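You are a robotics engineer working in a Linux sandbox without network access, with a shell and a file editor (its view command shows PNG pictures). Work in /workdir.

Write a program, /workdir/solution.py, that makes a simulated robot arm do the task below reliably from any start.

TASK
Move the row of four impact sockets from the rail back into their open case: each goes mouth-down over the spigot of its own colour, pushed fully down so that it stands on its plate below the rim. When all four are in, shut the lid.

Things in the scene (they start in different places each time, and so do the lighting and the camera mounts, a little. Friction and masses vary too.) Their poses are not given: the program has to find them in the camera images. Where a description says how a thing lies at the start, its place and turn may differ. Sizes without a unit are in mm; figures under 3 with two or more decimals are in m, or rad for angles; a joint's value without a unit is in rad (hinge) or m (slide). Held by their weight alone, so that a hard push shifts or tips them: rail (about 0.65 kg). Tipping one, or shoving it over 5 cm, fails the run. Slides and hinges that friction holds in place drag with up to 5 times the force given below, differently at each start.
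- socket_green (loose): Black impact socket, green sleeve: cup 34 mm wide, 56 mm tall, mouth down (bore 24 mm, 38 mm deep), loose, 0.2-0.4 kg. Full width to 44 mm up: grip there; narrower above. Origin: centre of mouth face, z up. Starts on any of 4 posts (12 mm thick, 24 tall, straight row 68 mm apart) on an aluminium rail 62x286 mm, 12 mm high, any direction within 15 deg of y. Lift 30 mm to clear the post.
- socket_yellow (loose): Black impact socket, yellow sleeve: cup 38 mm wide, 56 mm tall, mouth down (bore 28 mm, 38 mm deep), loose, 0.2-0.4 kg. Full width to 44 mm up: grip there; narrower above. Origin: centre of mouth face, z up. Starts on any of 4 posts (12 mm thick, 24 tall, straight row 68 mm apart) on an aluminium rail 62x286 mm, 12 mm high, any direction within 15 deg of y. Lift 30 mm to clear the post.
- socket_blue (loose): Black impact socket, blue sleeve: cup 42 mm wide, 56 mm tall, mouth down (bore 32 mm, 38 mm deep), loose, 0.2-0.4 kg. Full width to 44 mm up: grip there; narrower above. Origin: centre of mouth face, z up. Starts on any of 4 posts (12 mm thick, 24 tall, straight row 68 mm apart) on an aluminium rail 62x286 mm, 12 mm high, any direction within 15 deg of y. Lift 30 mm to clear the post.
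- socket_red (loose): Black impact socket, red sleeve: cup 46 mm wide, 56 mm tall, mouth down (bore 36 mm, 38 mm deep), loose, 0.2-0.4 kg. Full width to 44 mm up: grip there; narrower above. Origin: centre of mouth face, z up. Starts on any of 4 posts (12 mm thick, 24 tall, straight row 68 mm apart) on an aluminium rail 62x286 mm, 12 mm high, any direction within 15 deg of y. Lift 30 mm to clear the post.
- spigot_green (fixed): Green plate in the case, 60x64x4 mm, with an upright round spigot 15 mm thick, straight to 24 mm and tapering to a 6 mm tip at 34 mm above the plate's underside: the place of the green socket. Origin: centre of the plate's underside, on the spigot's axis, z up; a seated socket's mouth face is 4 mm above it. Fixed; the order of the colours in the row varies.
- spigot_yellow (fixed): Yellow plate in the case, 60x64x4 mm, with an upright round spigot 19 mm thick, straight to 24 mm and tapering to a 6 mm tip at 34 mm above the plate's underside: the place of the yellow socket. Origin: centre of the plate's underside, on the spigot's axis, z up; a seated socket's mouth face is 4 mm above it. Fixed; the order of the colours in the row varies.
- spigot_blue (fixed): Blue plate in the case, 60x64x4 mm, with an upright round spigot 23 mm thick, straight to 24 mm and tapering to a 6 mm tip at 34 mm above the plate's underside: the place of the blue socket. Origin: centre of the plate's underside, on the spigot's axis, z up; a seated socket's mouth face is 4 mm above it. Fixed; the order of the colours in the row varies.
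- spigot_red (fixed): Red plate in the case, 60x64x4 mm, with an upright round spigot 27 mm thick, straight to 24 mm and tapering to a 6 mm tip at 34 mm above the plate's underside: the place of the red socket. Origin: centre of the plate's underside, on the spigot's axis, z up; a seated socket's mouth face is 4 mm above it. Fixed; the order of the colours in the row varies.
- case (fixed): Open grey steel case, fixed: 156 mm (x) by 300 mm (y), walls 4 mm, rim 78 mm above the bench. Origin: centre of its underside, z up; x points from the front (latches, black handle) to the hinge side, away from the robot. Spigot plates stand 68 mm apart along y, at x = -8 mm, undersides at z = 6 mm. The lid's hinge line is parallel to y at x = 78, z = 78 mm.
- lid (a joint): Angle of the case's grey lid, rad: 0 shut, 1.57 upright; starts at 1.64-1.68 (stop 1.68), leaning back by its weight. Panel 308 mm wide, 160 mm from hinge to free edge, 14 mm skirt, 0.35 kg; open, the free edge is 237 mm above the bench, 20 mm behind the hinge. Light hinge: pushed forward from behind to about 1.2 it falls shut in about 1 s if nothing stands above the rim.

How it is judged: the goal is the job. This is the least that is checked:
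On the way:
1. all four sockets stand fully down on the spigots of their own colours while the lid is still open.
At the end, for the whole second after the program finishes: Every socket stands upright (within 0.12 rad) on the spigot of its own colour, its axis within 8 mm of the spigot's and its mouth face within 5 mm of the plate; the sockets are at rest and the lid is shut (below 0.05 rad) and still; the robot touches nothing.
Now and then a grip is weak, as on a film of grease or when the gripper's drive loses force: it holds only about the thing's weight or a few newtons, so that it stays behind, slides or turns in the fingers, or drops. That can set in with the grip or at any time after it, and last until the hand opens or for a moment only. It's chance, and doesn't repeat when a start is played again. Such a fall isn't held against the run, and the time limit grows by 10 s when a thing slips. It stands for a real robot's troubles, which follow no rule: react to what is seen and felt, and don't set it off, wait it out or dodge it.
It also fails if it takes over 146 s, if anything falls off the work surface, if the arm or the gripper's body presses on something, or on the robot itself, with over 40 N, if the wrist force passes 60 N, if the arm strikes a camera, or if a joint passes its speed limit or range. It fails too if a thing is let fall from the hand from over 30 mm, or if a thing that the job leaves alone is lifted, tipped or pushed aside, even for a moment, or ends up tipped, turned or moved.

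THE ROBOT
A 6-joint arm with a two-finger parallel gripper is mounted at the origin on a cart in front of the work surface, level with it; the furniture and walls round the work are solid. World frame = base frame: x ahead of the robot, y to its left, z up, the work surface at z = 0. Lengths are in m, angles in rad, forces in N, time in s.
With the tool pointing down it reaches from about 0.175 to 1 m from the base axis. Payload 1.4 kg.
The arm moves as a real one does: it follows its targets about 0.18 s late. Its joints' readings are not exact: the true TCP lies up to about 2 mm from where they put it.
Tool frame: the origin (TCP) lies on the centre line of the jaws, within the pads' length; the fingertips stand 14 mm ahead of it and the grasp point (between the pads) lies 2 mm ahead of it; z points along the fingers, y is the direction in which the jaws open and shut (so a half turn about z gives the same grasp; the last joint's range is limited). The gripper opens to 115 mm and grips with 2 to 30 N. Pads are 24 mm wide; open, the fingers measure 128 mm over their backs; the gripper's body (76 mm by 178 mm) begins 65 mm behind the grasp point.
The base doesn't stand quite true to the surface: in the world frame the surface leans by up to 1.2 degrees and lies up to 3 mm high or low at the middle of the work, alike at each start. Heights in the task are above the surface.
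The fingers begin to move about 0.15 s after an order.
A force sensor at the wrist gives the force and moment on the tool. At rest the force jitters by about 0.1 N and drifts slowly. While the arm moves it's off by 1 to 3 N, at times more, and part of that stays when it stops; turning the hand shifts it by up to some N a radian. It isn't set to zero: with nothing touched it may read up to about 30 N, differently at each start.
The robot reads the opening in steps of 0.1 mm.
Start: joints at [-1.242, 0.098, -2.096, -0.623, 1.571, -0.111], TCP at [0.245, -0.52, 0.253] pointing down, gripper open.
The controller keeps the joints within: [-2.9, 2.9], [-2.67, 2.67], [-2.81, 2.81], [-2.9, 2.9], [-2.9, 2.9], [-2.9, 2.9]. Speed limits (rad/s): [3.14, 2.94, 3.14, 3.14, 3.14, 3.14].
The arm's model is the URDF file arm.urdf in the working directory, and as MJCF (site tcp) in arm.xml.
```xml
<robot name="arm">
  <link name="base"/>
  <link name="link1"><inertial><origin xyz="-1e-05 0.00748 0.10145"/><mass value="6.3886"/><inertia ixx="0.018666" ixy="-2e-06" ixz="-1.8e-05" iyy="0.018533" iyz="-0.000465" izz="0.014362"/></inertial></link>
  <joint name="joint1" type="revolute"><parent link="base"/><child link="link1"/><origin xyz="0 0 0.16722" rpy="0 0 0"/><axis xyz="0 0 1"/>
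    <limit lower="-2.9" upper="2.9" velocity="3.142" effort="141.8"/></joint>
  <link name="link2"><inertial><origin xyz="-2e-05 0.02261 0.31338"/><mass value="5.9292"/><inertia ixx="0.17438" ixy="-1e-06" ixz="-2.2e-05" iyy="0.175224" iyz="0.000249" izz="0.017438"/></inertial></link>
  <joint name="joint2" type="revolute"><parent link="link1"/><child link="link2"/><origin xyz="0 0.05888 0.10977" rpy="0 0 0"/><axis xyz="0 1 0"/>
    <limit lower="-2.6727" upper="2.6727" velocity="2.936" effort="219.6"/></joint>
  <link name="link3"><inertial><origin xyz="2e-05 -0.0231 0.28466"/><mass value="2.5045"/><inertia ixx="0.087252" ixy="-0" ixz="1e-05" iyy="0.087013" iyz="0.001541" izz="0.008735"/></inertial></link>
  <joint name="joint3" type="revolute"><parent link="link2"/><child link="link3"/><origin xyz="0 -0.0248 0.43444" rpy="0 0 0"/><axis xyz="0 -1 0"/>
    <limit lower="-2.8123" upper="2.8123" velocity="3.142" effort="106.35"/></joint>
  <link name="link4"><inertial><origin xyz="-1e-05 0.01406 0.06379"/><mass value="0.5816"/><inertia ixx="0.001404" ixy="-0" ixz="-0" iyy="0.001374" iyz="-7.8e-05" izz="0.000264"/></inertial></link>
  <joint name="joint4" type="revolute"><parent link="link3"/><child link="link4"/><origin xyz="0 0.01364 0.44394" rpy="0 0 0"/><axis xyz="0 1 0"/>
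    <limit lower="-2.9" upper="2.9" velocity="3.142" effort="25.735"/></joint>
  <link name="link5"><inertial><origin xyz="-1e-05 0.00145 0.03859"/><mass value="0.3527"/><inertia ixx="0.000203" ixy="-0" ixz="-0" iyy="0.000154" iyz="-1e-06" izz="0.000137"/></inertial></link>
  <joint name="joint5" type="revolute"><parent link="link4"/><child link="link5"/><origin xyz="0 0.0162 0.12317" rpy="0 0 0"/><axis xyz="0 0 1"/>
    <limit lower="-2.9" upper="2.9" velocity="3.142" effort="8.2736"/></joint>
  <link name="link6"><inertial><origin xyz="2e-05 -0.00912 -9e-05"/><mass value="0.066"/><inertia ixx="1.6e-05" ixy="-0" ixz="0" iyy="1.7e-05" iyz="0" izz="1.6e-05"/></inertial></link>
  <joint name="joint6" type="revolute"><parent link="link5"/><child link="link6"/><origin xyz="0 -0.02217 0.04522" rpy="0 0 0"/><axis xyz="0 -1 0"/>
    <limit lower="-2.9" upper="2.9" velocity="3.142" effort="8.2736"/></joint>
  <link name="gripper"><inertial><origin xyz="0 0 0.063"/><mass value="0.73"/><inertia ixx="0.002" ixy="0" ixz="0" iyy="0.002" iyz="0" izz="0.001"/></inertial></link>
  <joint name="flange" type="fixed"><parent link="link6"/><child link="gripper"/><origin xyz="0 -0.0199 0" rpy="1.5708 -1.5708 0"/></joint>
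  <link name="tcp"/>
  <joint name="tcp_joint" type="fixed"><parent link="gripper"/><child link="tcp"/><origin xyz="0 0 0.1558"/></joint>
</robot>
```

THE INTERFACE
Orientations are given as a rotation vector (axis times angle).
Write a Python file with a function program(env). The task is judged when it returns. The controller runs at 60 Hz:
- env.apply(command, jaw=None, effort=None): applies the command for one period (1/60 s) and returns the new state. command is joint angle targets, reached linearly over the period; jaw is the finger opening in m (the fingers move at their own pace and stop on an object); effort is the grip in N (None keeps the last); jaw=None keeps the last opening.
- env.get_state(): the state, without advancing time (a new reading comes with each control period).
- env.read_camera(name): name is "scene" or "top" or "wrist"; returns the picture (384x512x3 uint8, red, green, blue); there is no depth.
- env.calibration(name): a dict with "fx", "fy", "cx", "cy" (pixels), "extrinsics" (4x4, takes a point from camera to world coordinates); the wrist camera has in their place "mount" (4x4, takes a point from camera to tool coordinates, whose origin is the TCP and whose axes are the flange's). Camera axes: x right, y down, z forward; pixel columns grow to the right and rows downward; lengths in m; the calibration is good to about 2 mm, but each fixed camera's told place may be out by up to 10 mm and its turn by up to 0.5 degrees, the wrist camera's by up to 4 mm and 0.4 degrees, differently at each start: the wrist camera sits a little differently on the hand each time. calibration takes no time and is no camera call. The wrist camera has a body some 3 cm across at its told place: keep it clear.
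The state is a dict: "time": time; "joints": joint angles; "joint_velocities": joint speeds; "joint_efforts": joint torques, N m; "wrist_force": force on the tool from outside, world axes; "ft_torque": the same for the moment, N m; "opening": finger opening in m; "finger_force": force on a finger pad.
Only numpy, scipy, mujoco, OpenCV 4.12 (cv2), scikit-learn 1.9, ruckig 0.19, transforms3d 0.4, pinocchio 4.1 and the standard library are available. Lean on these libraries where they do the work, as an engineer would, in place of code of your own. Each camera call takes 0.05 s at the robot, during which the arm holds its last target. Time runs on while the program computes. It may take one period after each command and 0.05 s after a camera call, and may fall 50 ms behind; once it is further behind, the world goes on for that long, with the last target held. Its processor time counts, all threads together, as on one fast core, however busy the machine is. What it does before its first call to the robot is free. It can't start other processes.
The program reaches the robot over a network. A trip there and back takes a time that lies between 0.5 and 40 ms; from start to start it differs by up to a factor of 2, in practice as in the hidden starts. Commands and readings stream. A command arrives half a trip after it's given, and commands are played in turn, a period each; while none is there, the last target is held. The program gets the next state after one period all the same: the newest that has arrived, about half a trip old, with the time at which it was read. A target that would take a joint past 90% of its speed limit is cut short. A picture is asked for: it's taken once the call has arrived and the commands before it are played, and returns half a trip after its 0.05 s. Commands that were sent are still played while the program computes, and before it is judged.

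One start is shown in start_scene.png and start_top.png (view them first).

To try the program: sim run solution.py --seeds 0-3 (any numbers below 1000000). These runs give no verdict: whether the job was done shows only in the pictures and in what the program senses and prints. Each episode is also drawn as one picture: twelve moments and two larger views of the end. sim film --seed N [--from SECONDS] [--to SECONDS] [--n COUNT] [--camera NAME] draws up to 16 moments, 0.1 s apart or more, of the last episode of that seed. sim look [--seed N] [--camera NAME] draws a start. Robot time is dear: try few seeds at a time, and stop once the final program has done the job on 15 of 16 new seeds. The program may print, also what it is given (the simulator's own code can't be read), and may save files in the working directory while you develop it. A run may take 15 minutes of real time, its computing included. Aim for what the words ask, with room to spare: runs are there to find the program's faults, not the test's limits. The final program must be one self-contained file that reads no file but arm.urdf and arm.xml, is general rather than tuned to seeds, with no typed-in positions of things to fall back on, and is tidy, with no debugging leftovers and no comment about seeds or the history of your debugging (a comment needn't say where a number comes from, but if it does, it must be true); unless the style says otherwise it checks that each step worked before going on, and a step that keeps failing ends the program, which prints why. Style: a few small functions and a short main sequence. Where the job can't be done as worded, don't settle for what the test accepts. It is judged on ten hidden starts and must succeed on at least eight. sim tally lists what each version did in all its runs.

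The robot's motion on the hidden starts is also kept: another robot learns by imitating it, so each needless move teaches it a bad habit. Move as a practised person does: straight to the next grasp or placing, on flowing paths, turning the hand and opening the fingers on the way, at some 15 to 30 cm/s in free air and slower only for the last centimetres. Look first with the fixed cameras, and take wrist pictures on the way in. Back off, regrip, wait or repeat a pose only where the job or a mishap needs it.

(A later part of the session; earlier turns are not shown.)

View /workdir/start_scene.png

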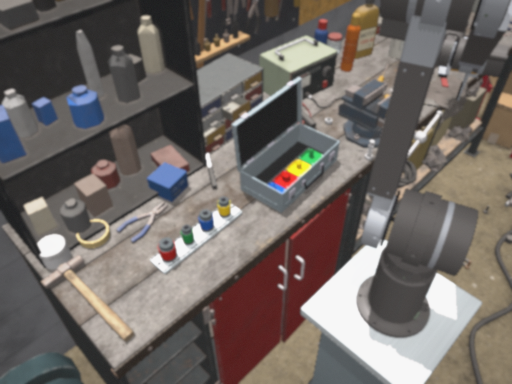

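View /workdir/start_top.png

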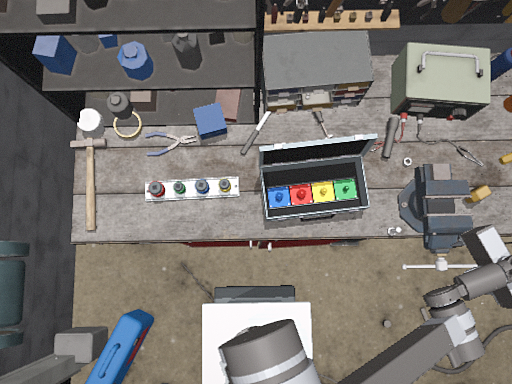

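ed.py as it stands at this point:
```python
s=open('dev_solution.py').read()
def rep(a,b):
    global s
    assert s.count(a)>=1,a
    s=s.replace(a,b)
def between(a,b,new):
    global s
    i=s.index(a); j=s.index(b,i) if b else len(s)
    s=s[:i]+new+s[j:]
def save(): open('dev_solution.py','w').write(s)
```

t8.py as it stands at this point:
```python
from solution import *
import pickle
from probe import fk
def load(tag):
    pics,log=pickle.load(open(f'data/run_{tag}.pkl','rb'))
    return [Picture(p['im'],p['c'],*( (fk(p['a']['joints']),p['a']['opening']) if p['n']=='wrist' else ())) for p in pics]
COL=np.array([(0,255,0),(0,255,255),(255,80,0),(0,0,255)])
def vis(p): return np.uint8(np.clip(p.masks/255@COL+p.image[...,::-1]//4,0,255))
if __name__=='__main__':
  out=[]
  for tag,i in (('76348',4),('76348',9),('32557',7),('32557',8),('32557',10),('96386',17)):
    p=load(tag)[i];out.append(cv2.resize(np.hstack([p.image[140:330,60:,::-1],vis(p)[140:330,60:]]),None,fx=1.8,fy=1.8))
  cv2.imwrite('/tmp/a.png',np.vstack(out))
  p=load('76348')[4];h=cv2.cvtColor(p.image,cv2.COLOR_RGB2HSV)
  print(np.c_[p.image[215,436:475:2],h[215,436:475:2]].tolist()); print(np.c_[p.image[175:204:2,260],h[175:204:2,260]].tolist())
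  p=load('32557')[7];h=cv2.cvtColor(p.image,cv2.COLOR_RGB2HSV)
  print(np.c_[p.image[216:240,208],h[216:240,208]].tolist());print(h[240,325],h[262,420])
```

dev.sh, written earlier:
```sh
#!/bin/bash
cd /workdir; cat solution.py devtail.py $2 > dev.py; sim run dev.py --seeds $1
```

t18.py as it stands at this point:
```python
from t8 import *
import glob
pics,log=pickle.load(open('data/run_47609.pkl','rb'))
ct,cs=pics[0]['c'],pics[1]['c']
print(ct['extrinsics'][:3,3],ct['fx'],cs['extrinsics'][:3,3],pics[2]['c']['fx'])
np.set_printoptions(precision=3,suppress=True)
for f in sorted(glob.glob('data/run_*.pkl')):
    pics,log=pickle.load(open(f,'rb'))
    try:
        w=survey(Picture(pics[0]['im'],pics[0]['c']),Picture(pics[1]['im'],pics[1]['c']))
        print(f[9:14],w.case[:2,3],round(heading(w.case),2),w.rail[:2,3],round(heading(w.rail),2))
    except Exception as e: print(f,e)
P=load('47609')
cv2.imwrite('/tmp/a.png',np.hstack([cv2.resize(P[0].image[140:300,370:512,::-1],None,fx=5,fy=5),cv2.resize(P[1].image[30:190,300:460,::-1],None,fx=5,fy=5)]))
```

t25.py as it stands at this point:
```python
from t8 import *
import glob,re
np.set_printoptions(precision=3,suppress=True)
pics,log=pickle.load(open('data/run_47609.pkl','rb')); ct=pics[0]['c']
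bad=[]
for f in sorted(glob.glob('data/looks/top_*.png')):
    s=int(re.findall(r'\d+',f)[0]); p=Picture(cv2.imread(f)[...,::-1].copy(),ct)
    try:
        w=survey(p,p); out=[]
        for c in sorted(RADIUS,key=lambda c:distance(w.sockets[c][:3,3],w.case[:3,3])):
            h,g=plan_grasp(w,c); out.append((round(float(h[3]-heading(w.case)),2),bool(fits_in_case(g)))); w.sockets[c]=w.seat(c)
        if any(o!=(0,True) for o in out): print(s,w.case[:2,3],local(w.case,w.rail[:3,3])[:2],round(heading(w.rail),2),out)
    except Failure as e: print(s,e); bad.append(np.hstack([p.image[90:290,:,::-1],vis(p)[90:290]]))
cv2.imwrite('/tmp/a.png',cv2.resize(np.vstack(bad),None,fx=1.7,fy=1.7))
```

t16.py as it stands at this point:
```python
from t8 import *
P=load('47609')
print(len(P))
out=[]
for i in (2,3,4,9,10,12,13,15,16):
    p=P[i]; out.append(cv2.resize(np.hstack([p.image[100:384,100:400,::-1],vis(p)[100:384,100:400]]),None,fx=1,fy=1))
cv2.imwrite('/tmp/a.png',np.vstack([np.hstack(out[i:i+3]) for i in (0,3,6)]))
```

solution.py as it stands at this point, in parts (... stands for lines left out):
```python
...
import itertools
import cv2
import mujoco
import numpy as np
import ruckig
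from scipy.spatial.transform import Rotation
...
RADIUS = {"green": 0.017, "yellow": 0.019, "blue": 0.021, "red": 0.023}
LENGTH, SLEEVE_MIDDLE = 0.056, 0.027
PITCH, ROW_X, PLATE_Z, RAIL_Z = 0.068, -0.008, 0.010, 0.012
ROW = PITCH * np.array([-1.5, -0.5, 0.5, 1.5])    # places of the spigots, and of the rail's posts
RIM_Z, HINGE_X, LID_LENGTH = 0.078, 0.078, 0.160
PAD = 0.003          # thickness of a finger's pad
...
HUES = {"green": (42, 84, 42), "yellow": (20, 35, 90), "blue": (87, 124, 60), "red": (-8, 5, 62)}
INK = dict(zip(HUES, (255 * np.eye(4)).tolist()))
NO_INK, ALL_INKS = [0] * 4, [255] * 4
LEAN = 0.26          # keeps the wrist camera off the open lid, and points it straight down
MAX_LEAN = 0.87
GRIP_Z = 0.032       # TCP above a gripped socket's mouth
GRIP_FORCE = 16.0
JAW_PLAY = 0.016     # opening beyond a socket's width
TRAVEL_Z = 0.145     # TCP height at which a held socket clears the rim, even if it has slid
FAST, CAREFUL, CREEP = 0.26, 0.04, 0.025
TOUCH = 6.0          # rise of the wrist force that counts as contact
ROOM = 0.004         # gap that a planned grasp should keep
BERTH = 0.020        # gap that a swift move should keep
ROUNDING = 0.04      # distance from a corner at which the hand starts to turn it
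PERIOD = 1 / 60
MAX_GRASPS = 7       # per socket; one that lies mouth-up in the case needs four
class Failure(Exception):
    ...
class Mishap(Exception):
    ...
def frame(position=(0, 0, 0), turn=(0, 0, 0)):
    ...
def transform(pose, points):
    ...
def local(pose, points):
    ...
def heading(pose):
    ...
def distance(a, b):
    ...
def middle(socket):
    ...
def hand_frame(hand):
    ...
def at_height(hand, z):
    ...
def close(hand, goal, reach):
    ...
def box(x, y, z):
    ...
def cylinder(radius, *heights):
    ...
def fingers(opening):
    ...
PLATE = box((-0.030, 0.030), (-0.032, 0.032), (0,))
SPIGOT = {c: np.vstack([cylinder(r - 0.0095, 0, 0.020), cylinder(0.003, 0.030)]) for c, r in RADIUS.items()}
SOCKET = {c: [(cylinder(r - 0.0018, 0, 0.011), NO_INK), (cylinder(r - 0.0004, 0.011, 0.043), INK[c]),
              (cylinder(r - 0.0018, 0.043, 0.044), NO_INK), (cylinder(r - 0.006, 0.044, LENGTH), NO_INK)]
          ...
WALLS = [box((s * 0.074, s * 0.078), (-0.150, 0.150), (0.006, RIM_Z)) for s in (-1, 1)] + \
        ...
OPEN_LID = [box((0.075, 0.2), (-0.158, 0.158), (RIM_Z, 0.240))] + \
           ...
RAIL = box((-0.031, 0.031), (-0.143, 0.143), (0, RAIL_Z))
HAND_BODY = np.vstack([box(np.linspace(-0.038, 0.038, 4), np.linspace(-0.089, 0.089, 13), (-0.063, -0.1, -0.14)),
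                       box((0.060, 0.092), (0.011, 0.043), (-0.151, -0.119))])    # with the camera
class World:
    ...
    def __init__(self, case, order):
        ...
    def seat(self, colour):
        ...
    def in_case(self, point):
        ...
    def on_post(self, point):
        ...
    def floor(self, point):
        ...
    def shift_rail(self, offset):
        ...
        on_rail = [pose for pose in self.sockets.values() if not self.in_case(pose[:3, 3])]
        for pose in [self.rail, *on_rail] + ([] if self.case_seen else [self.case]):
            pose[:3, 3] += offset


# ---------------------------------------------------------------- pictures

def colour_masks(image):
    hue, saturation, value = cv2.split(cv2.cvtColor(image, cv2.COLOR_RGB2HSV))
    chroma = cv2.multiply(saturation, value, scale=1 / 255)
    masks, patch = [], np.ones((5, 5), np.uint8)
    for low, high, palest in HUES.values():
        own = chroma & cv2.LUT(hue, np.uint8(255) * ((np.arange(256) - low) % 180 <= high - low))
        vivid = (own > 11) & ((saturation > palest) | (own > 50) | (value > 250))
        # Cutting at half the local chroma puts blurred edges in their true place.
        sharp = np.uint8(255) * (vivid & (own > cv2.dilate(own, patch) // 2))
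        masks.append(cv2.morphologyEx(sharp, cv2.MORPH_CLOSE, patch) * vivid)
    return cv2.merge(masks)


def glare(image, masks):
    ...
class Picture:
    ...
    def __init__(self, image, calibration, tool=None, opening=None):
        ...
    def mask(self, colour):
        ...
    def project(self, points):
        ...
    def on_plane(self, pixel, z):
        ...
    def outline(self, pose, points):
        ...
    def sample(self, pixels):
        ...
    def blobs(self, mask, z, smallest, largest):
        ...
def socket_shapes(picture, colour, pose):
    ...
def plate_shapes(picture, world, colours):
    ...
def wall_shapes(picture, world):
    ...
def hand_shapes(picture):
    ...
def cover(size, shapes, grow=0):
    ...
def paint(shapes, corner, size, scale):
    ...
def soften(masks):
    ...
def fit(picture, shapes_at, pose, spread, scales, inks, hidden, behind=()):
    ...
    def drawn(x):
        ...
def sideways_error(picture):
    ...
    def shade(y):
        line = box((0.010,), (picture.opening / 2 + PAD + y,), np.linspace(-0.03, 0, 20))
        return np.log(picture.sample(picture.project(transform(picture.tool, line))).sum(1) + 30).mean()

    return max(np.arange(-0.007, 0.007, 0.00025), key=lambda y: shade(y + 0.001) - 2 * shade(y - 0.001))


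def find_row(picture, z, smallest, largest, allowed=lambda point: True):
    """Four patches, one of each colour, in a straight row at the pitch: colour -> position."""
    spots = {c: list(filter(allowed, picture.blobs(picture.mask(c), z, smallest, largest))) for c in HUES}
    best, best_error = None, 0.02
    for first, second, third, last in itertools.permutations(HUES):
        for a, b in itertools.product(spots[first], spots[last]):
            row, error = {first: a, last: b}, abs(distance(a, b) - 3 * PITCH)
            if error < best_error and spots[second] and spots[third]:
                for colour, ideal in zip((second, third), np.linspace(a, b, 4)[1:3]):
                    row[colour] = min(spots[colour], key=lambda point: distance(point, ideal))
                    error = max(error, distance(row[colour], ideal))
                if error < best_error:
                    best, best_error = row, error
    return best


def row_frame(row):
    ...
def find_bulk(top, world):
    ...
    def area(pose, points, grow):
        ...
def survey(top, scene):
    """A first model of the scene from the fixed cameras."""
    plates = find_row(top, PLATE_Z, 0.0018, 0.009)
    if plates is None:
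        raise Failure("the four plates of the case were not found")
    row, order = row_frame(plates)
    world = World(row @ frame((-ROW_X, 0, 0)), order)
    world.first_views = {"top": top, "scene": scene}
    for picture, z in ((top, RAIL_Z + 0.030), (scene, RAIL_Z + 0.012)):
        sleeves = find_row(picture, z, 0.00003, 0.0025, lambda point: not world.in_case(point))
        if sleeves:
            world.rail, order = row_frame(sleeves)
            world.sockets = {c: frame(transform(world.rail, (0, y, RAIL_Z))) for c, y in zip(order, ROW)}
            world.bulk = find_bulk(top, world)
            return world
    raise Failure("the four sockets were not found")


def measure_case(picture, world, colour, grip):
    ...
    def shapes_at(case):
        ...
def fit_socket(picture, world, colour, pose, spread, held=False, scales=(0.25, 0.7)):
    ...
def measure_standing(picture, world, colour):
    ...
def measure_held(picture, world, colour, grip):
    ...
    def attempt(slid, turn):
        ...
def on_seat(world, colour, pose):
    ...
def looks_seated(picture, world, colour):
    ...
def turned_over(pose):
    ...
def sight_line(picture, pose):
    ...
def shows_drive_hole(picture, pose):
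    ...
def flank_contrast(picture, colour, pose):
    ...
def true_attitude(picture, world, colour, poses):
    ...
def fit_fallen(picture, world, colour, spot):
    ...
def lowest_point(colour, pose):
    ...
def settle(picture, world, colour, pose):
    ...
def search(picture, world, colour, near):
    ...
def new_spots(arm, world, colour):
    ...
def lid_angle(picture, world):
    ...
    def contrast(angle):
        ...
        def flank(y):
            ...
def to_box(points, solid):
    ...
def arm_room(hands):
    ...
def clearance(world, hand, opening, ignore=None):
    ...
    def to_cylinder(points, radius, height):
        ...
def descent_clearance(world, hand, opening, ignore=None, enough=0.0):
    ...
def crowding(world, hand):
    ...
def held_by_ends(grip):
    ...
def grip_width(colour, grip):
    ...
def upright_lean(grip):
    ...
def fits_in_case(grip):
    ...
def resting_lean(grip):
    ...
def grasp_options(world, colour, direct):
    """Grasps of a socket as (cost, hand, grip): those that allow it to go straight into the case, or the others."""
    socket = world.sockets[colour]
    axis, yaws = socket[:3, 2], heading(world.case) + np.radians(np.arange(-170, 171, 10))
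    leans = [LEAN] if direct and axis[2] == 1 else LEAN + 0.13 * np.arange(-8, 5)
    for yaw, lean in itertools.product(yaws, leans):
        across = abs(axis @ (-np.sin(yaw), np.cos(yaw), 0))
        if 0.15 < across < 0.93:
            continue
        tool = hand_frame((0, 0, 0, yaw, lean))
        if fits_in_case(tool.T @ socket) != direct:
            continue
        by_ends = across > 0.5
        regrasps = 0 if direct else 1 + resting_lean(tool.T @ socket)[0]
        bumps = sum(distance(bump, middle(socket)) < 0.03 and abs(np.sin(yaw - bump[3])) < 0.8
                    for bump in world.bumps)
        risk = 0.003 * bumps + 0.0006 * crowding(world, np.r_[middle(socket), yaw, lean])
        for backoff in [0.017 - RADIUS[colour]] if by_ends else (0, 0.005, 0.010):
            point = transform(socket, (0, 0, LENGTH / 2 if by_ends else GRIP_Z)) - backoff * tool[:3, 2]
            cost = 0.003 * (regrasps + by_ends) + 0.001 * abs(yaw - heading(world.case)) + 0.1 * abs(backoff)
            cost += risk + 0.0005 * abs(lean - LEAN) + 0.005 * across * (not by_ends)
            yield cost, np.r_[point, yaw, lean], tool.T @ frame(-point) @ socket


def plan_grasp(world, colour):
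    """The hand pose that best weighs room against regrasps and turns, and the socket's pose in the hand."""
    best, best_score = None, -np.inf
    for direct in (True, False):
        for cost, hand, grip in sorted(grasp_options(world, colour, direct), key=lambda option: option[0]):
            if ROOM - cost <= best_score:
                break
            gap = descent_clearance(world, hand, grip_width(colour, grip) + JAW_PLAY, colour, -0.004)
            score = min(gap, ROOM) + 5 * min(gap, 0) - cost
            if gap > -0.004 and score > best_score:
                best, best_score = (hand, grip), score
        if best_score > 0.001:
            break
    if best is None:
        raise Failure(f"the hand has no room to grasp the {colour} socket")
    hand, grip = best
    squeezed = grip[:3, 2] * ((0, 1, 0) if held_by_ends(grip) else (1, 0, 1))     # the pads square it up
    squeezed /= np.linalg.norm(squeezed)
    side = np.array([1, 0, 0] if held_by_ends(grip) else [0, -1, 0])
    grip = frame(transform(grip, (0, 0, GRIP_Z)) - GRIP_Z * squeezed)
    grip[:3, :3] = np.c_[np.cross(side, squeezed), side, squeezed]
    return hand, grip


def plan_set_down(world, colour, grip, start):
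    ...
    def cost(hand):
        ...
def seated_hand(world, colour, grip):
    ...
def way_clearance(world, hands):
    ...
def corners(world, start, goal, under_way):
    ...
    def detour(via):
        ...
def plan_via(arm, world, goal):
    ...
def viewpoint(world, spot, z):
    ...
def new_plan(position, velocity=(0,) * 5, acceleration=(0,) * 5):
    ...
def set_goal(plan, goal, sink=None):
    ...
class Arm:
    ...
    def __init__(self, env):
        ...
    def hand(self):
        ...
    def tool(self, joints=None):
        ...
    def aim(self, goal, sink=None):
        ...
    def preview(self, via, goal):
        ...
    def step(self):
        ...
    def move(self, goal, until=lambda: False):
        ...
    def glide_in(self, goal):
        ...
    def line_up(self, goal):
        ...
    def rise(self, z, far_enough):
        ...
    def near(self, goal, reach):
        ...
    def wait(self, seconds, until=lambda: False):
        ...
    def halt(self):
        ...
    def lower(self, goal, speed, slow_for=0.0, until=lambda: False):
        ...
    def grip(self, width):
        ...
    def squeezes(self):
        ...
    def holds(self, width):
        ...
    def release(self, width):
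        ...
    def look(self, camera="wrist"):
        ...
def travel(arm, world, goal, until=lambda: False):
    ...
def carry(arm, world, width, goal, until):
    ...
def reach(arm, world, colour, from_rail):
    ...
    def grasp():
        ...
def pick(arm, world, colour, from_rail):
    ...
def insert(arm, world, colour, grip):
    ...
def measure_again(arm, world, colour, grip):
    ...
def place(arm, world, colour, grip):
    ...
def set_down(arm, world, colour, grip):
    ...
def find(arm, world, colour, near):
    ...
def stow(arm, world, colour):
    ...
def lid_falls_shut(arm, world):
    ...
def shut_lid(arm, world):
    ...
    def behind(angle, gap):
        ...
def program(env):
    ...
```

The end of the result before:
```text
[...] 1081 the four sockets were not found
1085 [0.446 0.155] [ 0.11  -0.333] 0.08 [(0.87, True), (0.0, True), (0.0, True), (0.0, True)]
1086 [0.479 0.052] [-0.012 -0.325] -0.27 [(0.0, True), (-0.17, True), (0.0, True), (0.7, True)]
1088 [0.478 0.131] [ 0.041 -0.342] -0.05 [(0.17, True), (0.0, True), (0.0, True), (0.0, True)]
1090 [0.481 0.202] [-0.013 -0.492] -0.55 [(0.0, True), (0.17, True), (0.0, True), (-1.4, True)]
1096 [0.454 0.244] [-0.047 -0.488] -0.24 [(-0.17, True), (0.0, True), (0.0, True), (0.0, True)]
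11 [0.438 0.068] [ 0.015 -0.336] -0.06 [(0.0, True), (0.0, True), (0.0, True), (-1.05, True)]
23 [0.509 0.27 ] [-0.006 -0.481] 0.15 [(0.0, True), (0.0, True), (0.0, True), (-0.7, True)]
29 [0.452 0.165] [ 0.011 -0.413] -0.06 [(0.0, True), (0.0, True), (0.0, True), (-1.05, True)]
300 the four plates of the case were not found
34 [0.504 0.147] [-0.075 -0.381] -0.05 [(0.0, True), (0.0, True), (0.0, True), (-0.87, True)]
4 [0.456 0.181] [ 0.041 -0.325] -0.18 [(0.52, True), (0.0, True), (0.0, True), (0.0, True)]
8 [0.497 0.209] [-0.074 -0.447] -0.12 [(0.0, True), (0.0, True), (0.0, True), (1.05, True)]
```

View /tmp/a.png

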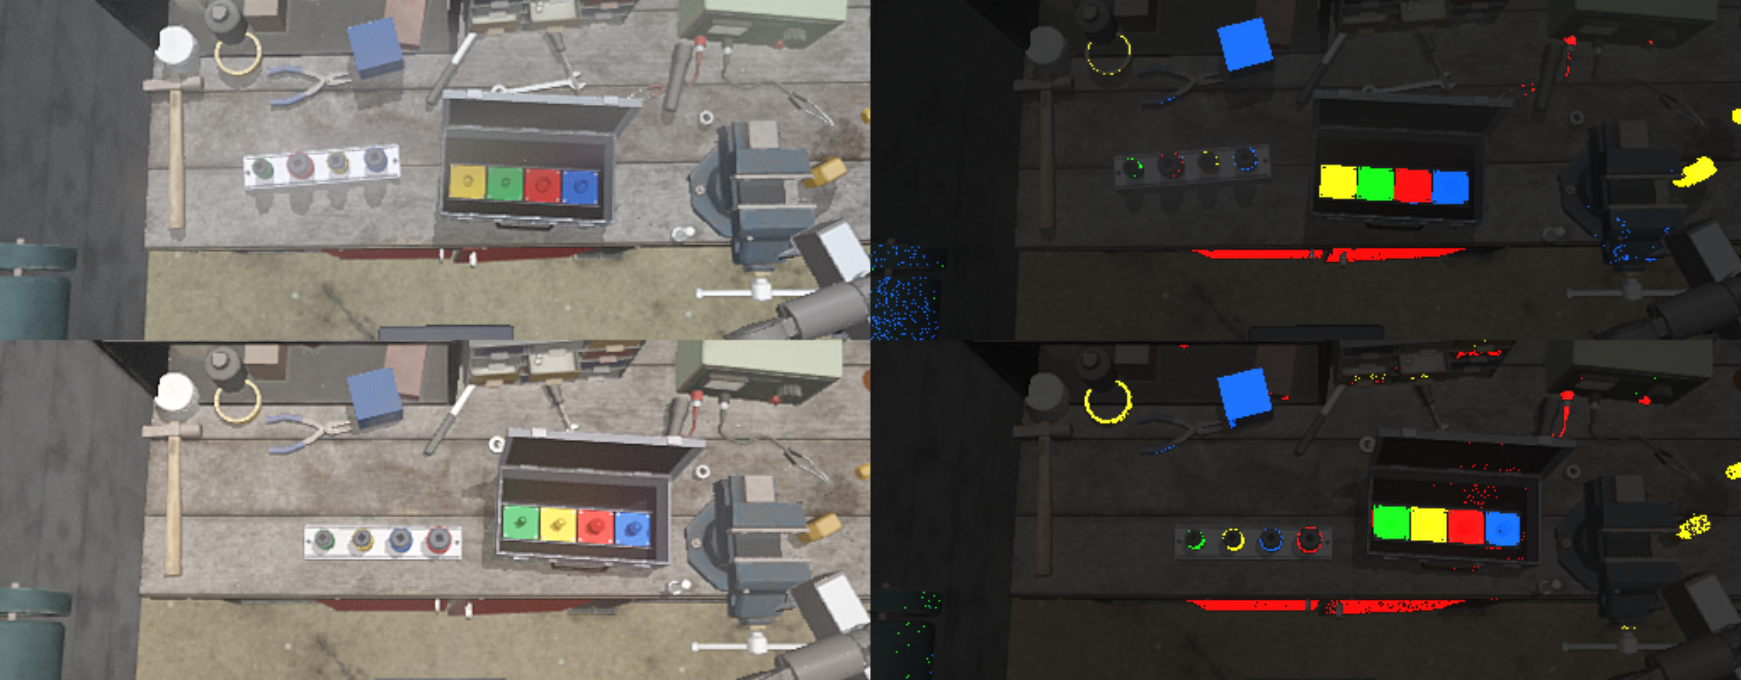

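```bash
cd /workdir && cp dev_solution.py dev_v3.py && cat > e5.py <<'EOF'
from ed import *
rep("def colour_masks(image):\n","def colour_masks(image, paleness=1.0):\n")
rep("(saturation > palest)","(saturation > palest / paleness)")
rep("def find_row(picture, z, smallest","def find_row(picture, masks, z, smallest")
rep("    spots = {c: list(filter(allowed, picture.blobs(picture.mask(c), z, smallest, largest))) for c in HUES}",
"    spots = {colour: list(filter(allowed, picture.blobs(mask, z, smallest, largest)))\n             for colour, mask in zip(HUES, cv2.split(masks))}")
between("    plates = find_row(top","    if plates is None",'''    def without_specks(masks):
        return cv2.morphologyEx(masks, cv2.MORPH_OPEN, np.ones((5, 5), np.uint8))

    plates = find_row(top, without_specks(top.masks), PLATE_Z, 0.0018, 0.009) or \\
        find_row(top, without_specks(colour_masks(top.image, 0.6)), PLATE_Z, 0.0018, 0.009)
''')
between("    for picture, z in ((top","        if sleeves",'''    for paleness, (picture, z) in itertools.product((1.0, 1.5), ((top, 0.030), (scene, 0.012))):
        sleeves = find_row(picture, colour_masks(picture.image, paleness), RAIL_Z + z, 0.00003, 0.0025,
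                           lambda point: not world.in_case(point))
''')
rep("0.0006 * crowding(world, np.r_[middle(socket), yaw, lean])","0.0035 * np.tanh(crowding(world, np.r_[middle(socket), yaw, lean]) / 5)")
rep("    best, best_score = None, -np.inf\n    for direct","    best, best_score, best_gap = None, -np.inf, -np.inf\n    for direct")
rep("best, best_score = (hand, grip), score","best, best_score, best_gap = (hand, grip), score, gap")
rep("        if best_score > 0.001:","        if best_gap > 0.002:")
rep("def colour_masks(image, paleness=1.0):\n",'def colour_masks(image, paleness=1.0):\n    """One mask for each colour. A paleness above 1 admits more washed-out pixels."""\n')
save()
EOF
python e5.py; grep -v '#DEV' dev_solution.py > solution.py; awk 'length>119' solution.py
for s in 1081 303 107; do for c in top scene; do f=$(sim look --seed $s --camera $c | sed -n 's/.*picture: //p'); mv $f data/looks/${c}_$s.png; done; done
cat > t26.py <<'EOF'
from t8 import *
import glob,re,os,time
np.set_printoptions(precision=3,suppress=True)
pics,log=pickle.load(open('data/run_47609.pkl','rb')); ct=pics[0]['c']; cs=pics[1]['c']
op=lambda m:cv2.morphologyEx(m,cv2.MORPH_OPEN,np.ones((5,5),np.uint8))
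n=np.zeros(6,int); D=[]
for f in sorted(glob.glob('data/looks/top_*.png')):
    s=int(re.findall(r'\d+',f)[0]); p=Picture(cv2.imread(f)[...,::-1].copy(),ct)
    pl=[find_row(p,m,PLATE_Z,.0018,.009) for m in (op(p.masks),op(colour_masks(p.image,.6)),p.masks)]
    F=[None if r is None else row_frame(r) for r in pl]
    if F[0] is None: print(s,'plates',[r is None for r in pl]); continue
    if F[1] is None: n[0]+=1
    if F[2]: D.append([distance(F[0][0][:3,3],F[2][0][:3,3]),abs(heading(F[0][0])-heading(F[2][0]))])
    w=World(F[0][0]@frame((-ROW_X,0,0)),F[0][1]); R=[]
    views=[(p,1,.03),(p,1.5,.03)]
    if os.path.exists(f.replace('top','scene')):
        q=Picture(cv2.imread(f.replace('top','scene'))[...,::-1].copy(),cs); views+=[(q,1,.012),(q,1.5,.012)]
    for v,k,z in views:
        r=find_row(v,colour_masks(v.image,k),RAIL_Z+z,.00003,.0025,lambda pt:not w.in_case(pt)); R.append(None if r is None else row_frame(r))
    ref=R[0] or R[1]
    st=['none' if r is None else 'ok' if r[1]==ref[1] and distance(r[0][:3,3],ref[0][:3,3])<(.006 if i<2 else .08) else 'WRONG' for i,r in enumerate(R)]
    if set(st)!={'ok'}: print(s,st)
print(n,np.percentile(D,[50,95,100],axis=0))
for t in ('64522','35912'):
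    P=load(t); w=survey(P[0],P[1])
    for c in sorted(RADIUS,key=lambda c:distance(w.sockets[c][:3,3],w.case[:3,3])):
        h,g=plan_grasp(w,c); print(t,h,fits_in_case(g),crowding(w,h),descent_clearance(w,h,.06,c)); w.sockets[c]=w.seat(c)
EOF
python t26.py
```

```text
1003 ['ok', 'WRONG']
1034 ['ok', 'WRONG']
1052 ['ok', 'WRONG']
1081 ['none', 'ok', 'ok', 'ok']
1084 ['ok', 'WRONG']
1090 ['ok', 'WRONG']
1097 ['ok', 'WRONG']
300 ['ok', 'WRONG']
36 ['ok', 'WRONG', 'ok', 'ok']
[0 0 0 0 0 0] [[0.001 0.001]
 [0.002 0.015]
 [0.004 0.073]]
64522 [ 0.58   0.111  0.044 -1.465  0.26 ] True 15.459063 0.00651038918995148
64522 [ 0.551  0.173  0.044 -0.069  0.26 ] True 0.0 0.006242286401747229
64522 [ 0.522  0.234  0.044 -0.069  0.26 ] True 0.0 0.00424228640174722
64522 [ 0.493  0.296  0.044 -0.069  0.26 ] True 0.0 0.015385573683410949
35912 [ 0.519 -0.188  0.044  0.052  0.26 ] True 0.0 0.00969709057974439
35912 [ 0.526 -0.256  0.044  0.052  0.26 ] True 0.0 0.007697090579744388
35912 [ 0.533 -0.323  0.044  0.052  0.26 ] True 0.0 0.00569709057974439
35912 [ 0.54  -0.391  0.044  0.75   0.26 ] True 0.0 0.015385573683410949
```

```bash
cd /workdir && cat >> t26.py <<'EOF'
EOF
sed -i "s/if set(st)!={'ok'}: print(s,st)/if set(st)!={'ok'}: print(s,st,R[1][1]==ref[1],R[1][0][:3,3]-ref[0][:3,3],heading(R[1][0])-heading(ref[0]))/; s/    w=World(F/    if F[2] and D[-1][1]>0.015: print('head',s,[round(heading(x[0]),3) for x in F])\n    w=World(F/" t26.py; python t26.py | head -22; ./dev.sh 300,303 | grep -v '^    \(held\|seated\)'
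```

```text
1003 ['ok', 'WRONG'] True [-0.021 -0.002  0.   ] -0.023874541178421
head 1013 [np.float64(-0.042), np.float64(-0.042), np.float64(-0.058)]
head 1021 [np.float64(-0.09), np.float64(-0.09), np.float64(-0.073)]
head 1022 [np.float64(0.035), np.float64(0.035), np.float64(0.004)]
head 1027 [np.float64(-0.138), np.float64(-0.138), np.float64(-0.065)]
head 1029 [np.float64(-0.104), np.float64(-0.112), np.float64(-0.12)]
1034 ['ok', 'WRONG'] True [-0.007  0.003  0.   ] -0.12069782932830576
head 1038 [np.float64(-0.042), np.float64(-0.042), np.float64(-0.057)]
head 1048 [np.float64(-0.103), np.float64(-0.103), np.float64(-0.087)]
head 1052 [np.float64(0.136), np.float64(0.136), np.float64(0.121)]
1052 ['ok', 'WRONG'] True [ 0.022 -0.006  0.   ] -0.019413274464601254
1081 ['none', 'ok', 'ok', 'ok'] True [0. 0. 0.] 0.0
1084 ['ok', 'WRONG'] True [-0.022 -0.003  0.   ] -0.0031294221306363973
head 1086 [np.float64(0.08), np.float64(0.08), np.float64(0.096)]
head 1089 [np.float64(-0.117), np.float64(-0.117), np.float64(-0.132)]
1090 ['ok', 'WRONG'] True [ 0.005 -0.021  0.   ] -0.005217452905415643
head 1097 [np.float64(-0.119), np.float64(-0.119), np.float64(-0.135)]
1097 ['ok', 'WRONG'] True [0.011 0.002 0.   ] -0.1280244648152673
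head 19 [np.float64(-0.089), np.float64(-0.089), np.float64(-0.104)]
head 26 [np.float64(0.035), np.float64(0.035), np.float64(0.051)]
head 27 [np.float64(-0.067), np.float64(-0.067), np.float64(-0.083)]
300 ['ok', 'WRONG'] True [0.008 0.009 0.   ] -0.07889274693574674
seed 300: ran (34.04 s, 0.07 s of it while the program computed)
  peaks (forces smoothed over 0.04 s; joint_speed as a share of its limit): {'wrist_N': 19.24, 'joint_speed': 0.4}
  printed:
    grasp [ 0.4251  0.0087  0.044  -0.0583  0.26  ] 0.004 True (0, np.float64(0.2599999999999998))
    camera 0.0037500000000000094
    standing red [0.4316 0.0107 0.0109] 0.058185525
    standing red [0.431  0.011  0.0093] 0.16246939
    case [ 0.4712 -0.2424 -0.0052] -0.06158421742527319 0.033052526
    touch True 0.0004 6.7
    grasp [ 0.4312  0.079   0.0413 -0.0616  0.26  ] 0.004 True (0, np.float64(0.2599999999999998))
    standing blue [0.4313 0.0793 0.0086] 0.12647656
    touch True -0.0014 13.8333
    grasp [ 0.4315  0.1473  0.0406 -0.0616  0.26  ] 0.004 True (0, np.float64(0.2599999999999998))
    standing yellow [0.4317 0.1473 0.009 ] 0.11323113
    touch True 0.0015 21.1917
    grasp [ 0.4319  0.2153  0.041  -0.0616  0.26  ] 0.004 True (0, np.float64(0.2599999999999998))
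    standing green [0.4319 0.2154 0.0085] 0.10683005
    touch True 0.0018 28.2833
    lid 0.0 0.0
    done: four sockets seated and the lid shut
    TAG 83033 end 32.675
seed 303: ran (35.78 s, 0.37 s of it while the program computed)
  peaks (forces smoothed over 0.04 s; joint_speed as a share of its limit): {'wrist_N': 20.74, 'joint_speed': 0.48}
  printed:
    grasp [ 0.58    0.1112  0.044  -1.4651  0.26  ] -0.0009 True (0, np.float64(0.2599999999999998))
    via [ 0.4806  0.1181  0.215  -1.4651  0.26  ] 0.02 0.018000000000000002
    camera 0.00425000000000001
    standing red [0.5747 0.1117 0.0116] 0.09194203
    standing red [0.5734 0.1118 0.0105] 0.21336341
    via [ 0.4725  0.0968  0.145  -1.2324  0.26  ] 0.019546098215160054 0.018000000000000002
    via [ 0.4725  0.0968  0.145  -1.2324  0.26  ] 0.019816660099875427 0.018000000000000002
    case [ 0.438  -0.1148 -0.0058] -0.052228968684751444 0.015904726
    touch True 0.0048 8.2
    grasp [ 0.5445  0.1734  0.0425 -0.0522  0.26  ] 0.004 True (0, np.float64(0.2599999999999998))
    via [ 0.4467  0.1465  0.145  -0.0522  0.26  ] 0.019755495891073997 0.018000000000000002
    standing green [0.5449 0.1771 0.0083] 0.18868773
    via [ 0.47    0.1144  0.215  -0.0522  0.26  ] 0.02 0.018000000000000002
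    touch True 0.0001 15.275
    grasp [ 0.5159  0.2386  0.0403 -0.0522  0.26  ] 0.004 True (0, np.float64(0.2599999999999998))
    via [ 0.4726  0.1642  0.145  -0.0522  0.26  ] 0.02 0.018000000000000002
    standing yellow [0.5157 0.2395 0.008 ] 0.18381286
    via [ 0.4432  0.0811  0.145  -0.0522  0.26  ] 0.02 0.018000000000000002
    via [ 0.4432  0.0811  0.145  -0.0522  0.26  ] 0.02 0.018000000000000002
    touch True 0.0034 22.6333
    grasp [ 0.4868  0.301   0.04   -0.0522  0.26  ] 0.004 True (0, np.float64(0.2599999999999998))
    standing blue [0.4855 0.3002 0.0089] 0.16551024
    touch True 0.0021 30.0083
    lid 0.0 0.0
    done: four sockets seated and the lid shut
    TAG 64522 end 34.4083
seed 300 drawn, picture: /workdir/pics/film_66_300.png
seed 303 drawn, picture: /workdir/pics/film_66_303.png
2 run
```

```bash
cd /workdir && grep -v '#DEV' dev_solution.py > solution.py && md5sum solution.py && sim run solution.py --seeds 400-403 | grep -v drawn
```

```bash
cd /workdir && python t25.py 2>&1 | grep -c -e False -e 'not found'
```

```text
7e74efd49db6456f33c5e77aacb37244  solution.py
seed 400: ran (35.48 s)
  peaks (forces smoothed over 0.04 s; joint_speed as a share of its limit): {'wrist_N': 21.19, 'joint_speed': 0.41}
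  printed:
    done: four sockets seated and the lid shut
seed 401: ran (37.0 s, 0.33 s of it while the program computed)
  peaks (forces smoothed over 0.04 s; joint_speed as a share of its limit): {'wrist_N': 20.11, 'joint_speed': 0.33}
  printed:
    red: the socket slipped out of the hand
    done: four sockets seated and the lid shut
seed 402: ran (36.35 s, 0.06 s of it while the program computed)
  peaks (forces smoothed over 0.04 s; joint_speed as a share of its limit): {'wrist_N': 32.85, 'joint_speed': 0.32}
  printed:
    done: four sockets seated and the lid shut
seed 403: ran (36.35 s, 0.06 s of it while the program computed)
  peaks (forces smoothed over 0.04 s; joint_speed as a share of its limit): {'wrist_N': 18.18, 'joint_speed': 0.35}
  printed:
    done: four sockets seated and the lid shut
4 run
```

```text
0
```

```bash
cd /workdir && sim run solution.py --seeds 404-407 | grep -v drawn
```

```text
seed 404: ran (33.15 s, 0.1 s of it while the program computed)
  peaks (forces smoothed over 0.04 s; joint_speed as a share of its limit): {'wrist_N': 18.95, 'joint_speed': 0.37}
  printed:
    done: four sockets seated and the lid shut
seed 405: ran (36.86 s, 0.13 s of it while the program computed)
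  peaks (forces smoothed over 0.04 s; joint_speed as a share of its limit): {'wrist_N': 16.16, 'joint_speed': 0.32}
  printed:
    done: four sockets seated and the lid shut
seed 406: ran (36.66 s)
  peaks (forces smoothed over 0.04 s; joint_speed as a share of its limit): {'wrist_N': 17.9, 'joint_speed': 0.34}
  printed:
    done: four sockets seated and the lid shut
seed 407: ran (33.22 s, 0.11 s of it while the program computed)
  peaks (forces smoothed over 0.04 s; joint_speed as a share of its limit): {'wrist_N': 17.96, 'joint_speed': 0.38}
  printed:
    done: four sockets seated and the lid shut
4 run
```

```bash
cd /workdir && sim run solution.py --seeds 408-411 | grep -v drawn
```

```text
seed 408: ran (33.32 s, 0.1 s of it while the program computed)
  peaks (forces smoothed over 0.04 s; joint_speed as a share of its limit): {'wrist_N': 22.79, 'joint_speed': 0.37}
  printed:
    done: four sockets seated and the lid shut
seed 409: ran (31.94 s)
  peaks (forces smoothed over 0.04 s; joint_speed as a share of its limit): {'wrist_N': 20.09, 'joint_speed': 0.37}
  printed:
    done: four sockets seated and the lid shut
seed 410: ran (33.0 s)
  peaks (forces smoothed over 0.04 s; joint_speed as a share of its limit): {'wrist_N': 18.76, 'joint_speed': 0.38}
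  printed:
    done: four sockets seated and the lid shut
seed 411: ran (38.48 s, 0.16 s of it while the program computed)
  peaks (forces smoothed over 0.04 s; joint_speed as a share of its limit): {'wrist_N': 20.42, 'joint_speed': 0.33}
  printed:
    done: four sockets seated and the lid shut
4 run
```

```bash
cd /workdir && sim run solution.py --seeds 412-415 | grep -v drawn; sim tally | tail -14; python - <<'EOF'
import cv2,glob,numpy as np
out=[]
for s in range(400,416):
    im=cv2.imread(sorted(glob.glob(f'pics/film_*_{s}.png'))[-1])
    a=cv2.resize(im[450+70:450+190,600+50:600+230],(300,200)); b=cv2.resize(im[450+70:450+190,900+50:900+230],(300,200))
    t=np.hstack([a,b]); cv2.putText(t,str(s),(4,18),0,.7,(0,255,255),2); out.append(t)
out+=[out[0]*0]*2
cv2.imwrite('/tmp/a.png',np.vstack([np.hstack(out[i:i+3]) for i in range(0,18,3)]))
EOF
```

View /tmp/a.png

```text
seed 412: ran (32.47 s, 0.06 s of it while the program computed)
  peaks (forces smoothed over 0.04 s; joint_speed as a share of its limit): {'wrist_N': 15.43, 'joint_speed': 0.35}
  printed:
    done: four sockets seated and the lid shut
seed 413: ran (35.86 s, 0.12 s of it while the program computed)
  peaks (forces smoothed over 0.04 s; joint_speed as a share of its limit): {'wrist_N': 22.18, 'joint_speed': 0.32}
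  printed:
    done: four sockets seated and the lid shut
seed 414: ran (33.77 s)
  peaks (forces smoothed over 0.04 s; joint_speed as a share of its limit): {'wrist_N': 20.53, 'joint_speed': 0.4}
  printed:
    done: four sockets seated and the lid shut
seed 415: ran (34.08 s, 0.05 s of it while the program computed)
  peaks (forces smoothed over 0.04 s; joint_speed as a share of its limit): {'wrist_N': 17.74, 'joint_speed': 0.34}
  printed:
    done: four sockets seated and the lid shut
4 run
versions 1-11: 32 runs
version 12, dev.py: 2 runs, on seeds 24-25; peak wrist force 53 N, highest fall 3 mm, largest shift of a thing to be left alone 0 mm
version 13, dev.py: 1 runs, on seeds 24; peak wrist force 29 N, highest fall 0 mm, largest shift of a thing to be left alone 0 mm
version 14, solution.py: 8 runs, on seeds 100-107; peak wrist force 30 N, highest fall 0 mm, largest shift of a thing to be left alone 0 mm
version 15, dev.py: 1 runs, on seeds 106; peak wrist force 30 N, highest fall 0 mm, largest shift of a thing to be left alone 0 mm
version 16, dev.py: 3 runs, on seeds 11,106-107; peak wrist force 29 N, highest fall 0 mm, largest shift of a thing to be left alone 4 mm
version 17, solution.py: 8 runs, on seeds 200-207; peak wrist force 45 N, highest fall 0 mm, largest shift of a thing to be left alone 0 mm
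version 18, dev.py: 2 runs, on seeds 204-205; peak wrist force 6 N, highest fall 0 mm, largest shift of a thing to be left alone 0 mm
version 19, dev.py: 2 runs, on seeds 204-205; peak wrist force 20 N, highest fall 0 mm, largest shift of a thing to be left alone 0 mm
version 20, solution.py: 4 runs, on seeds 300-303; peak wrist force 32 N, highest fall 0 mm, largest shift of a thing to be left alone 0 mm
version 21, dev.py: 1 runs, on seeds 303; peak wrist force 21 N, highest fall 0 mm, largest shift of a thing to be left alone 0 mm
version 22, dev.py: 2 runs, on seeds 300,303; peak wrist force 21 N, highest fall 0 mm, largest shift of a thing to be left alone 0 mm
version 23, solution.py as it stands: 16 runs, on seeds 400-415; peak wrist force 33 N, highest fall 0 mm, largest shift of a thing to be left alone 0 mm
```

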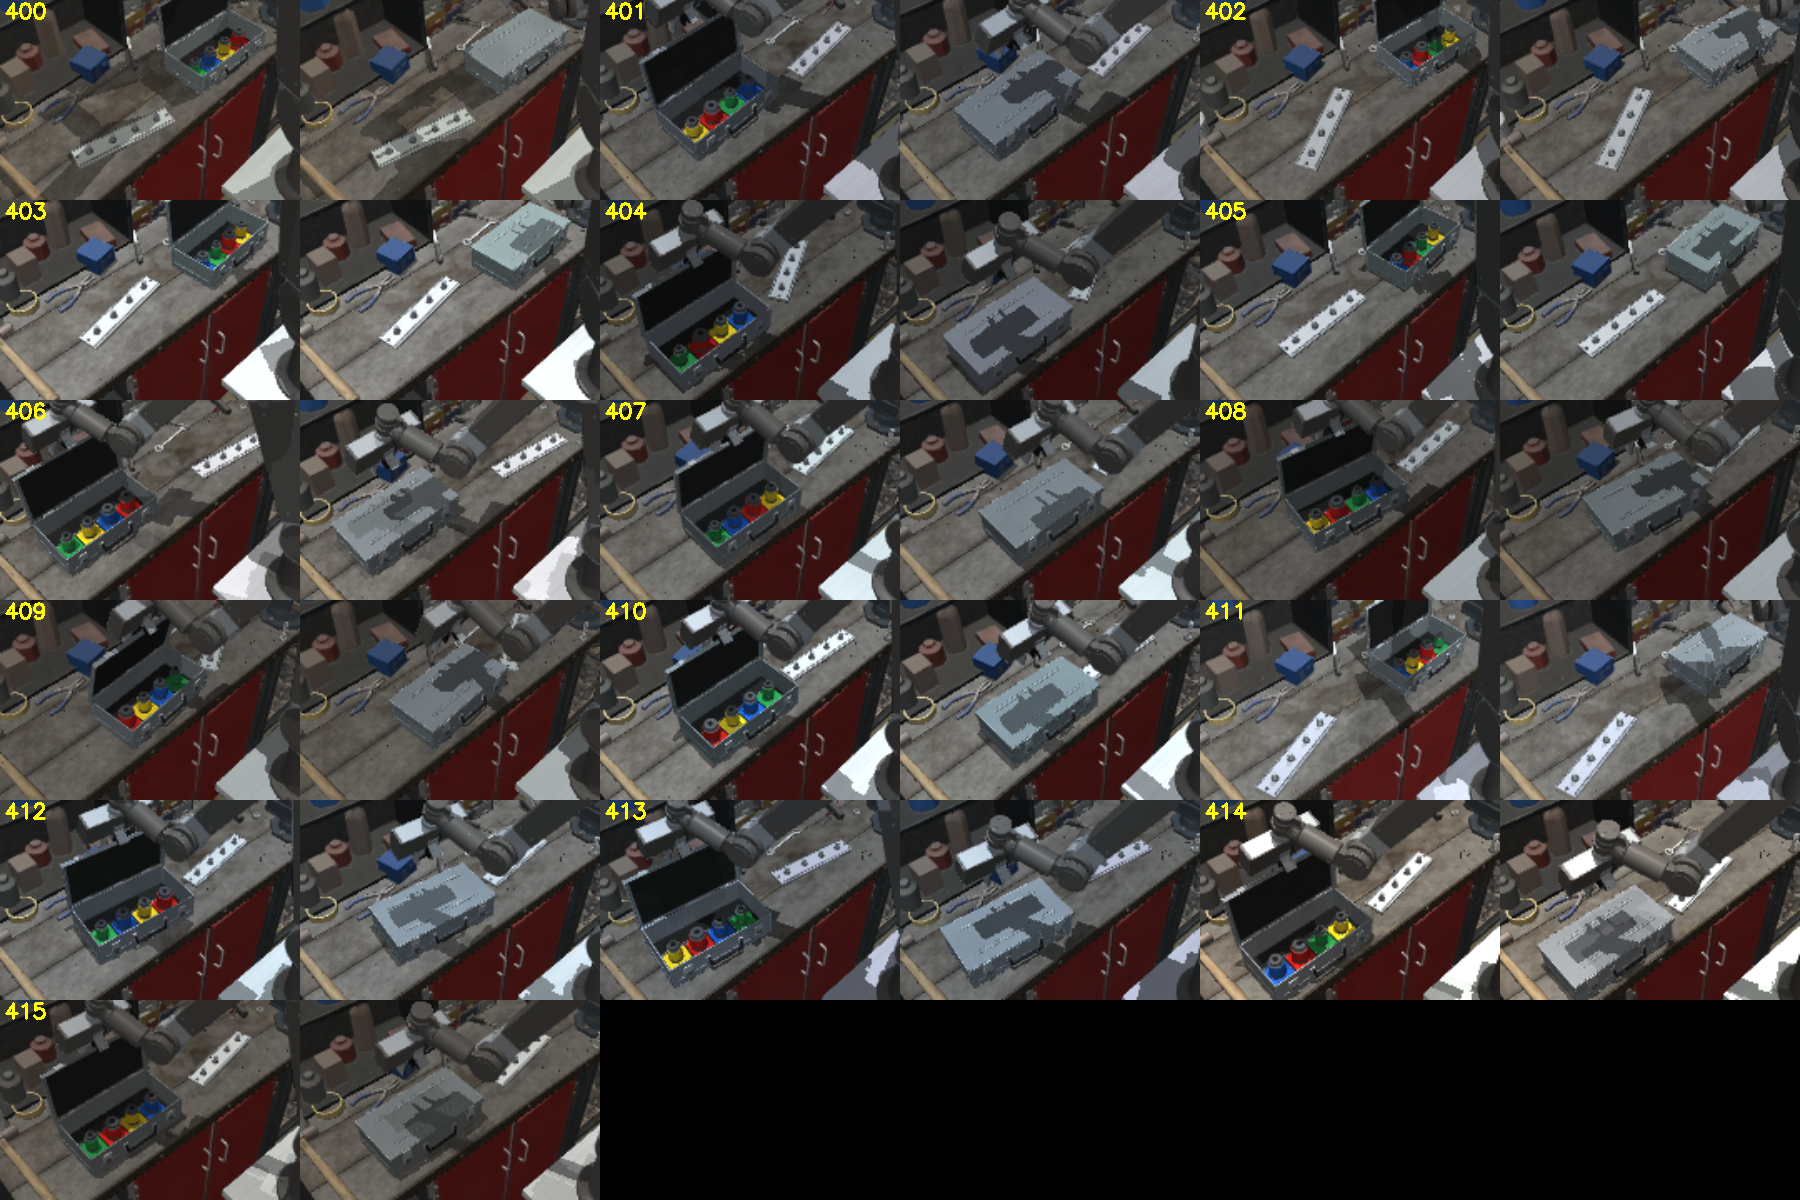

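```bash
cd /workdir && md5sum solution.py; wc -l solution.py; grep -n -i -E 'DEV|seed|debug|open\(|pickle|imwrite' solution.py; grep -n 'print(' solution.py; grep -n '^import\|^from' solution.py
```

```text
7e74efd49db6456f33c5e77aacb37244  solution.py
1171 solution.py
1006:        print(f"{colour}: the grip gave way at lift-off; gripping again")
1120:                print(f"{colour}: this grip won't seat it; setting it down for a fresh one")
1123:            print(f"{colour}: {mishap}")
1169:        print("done: four sockets seated and the lid shut")
1171:        print(f"stopped: {failure}")
9:import itertools
11:import cv2
12:import mujoco
13:import numpy as np
14:import ruckig
15:from scipy.spatial.transform import Rotation
```

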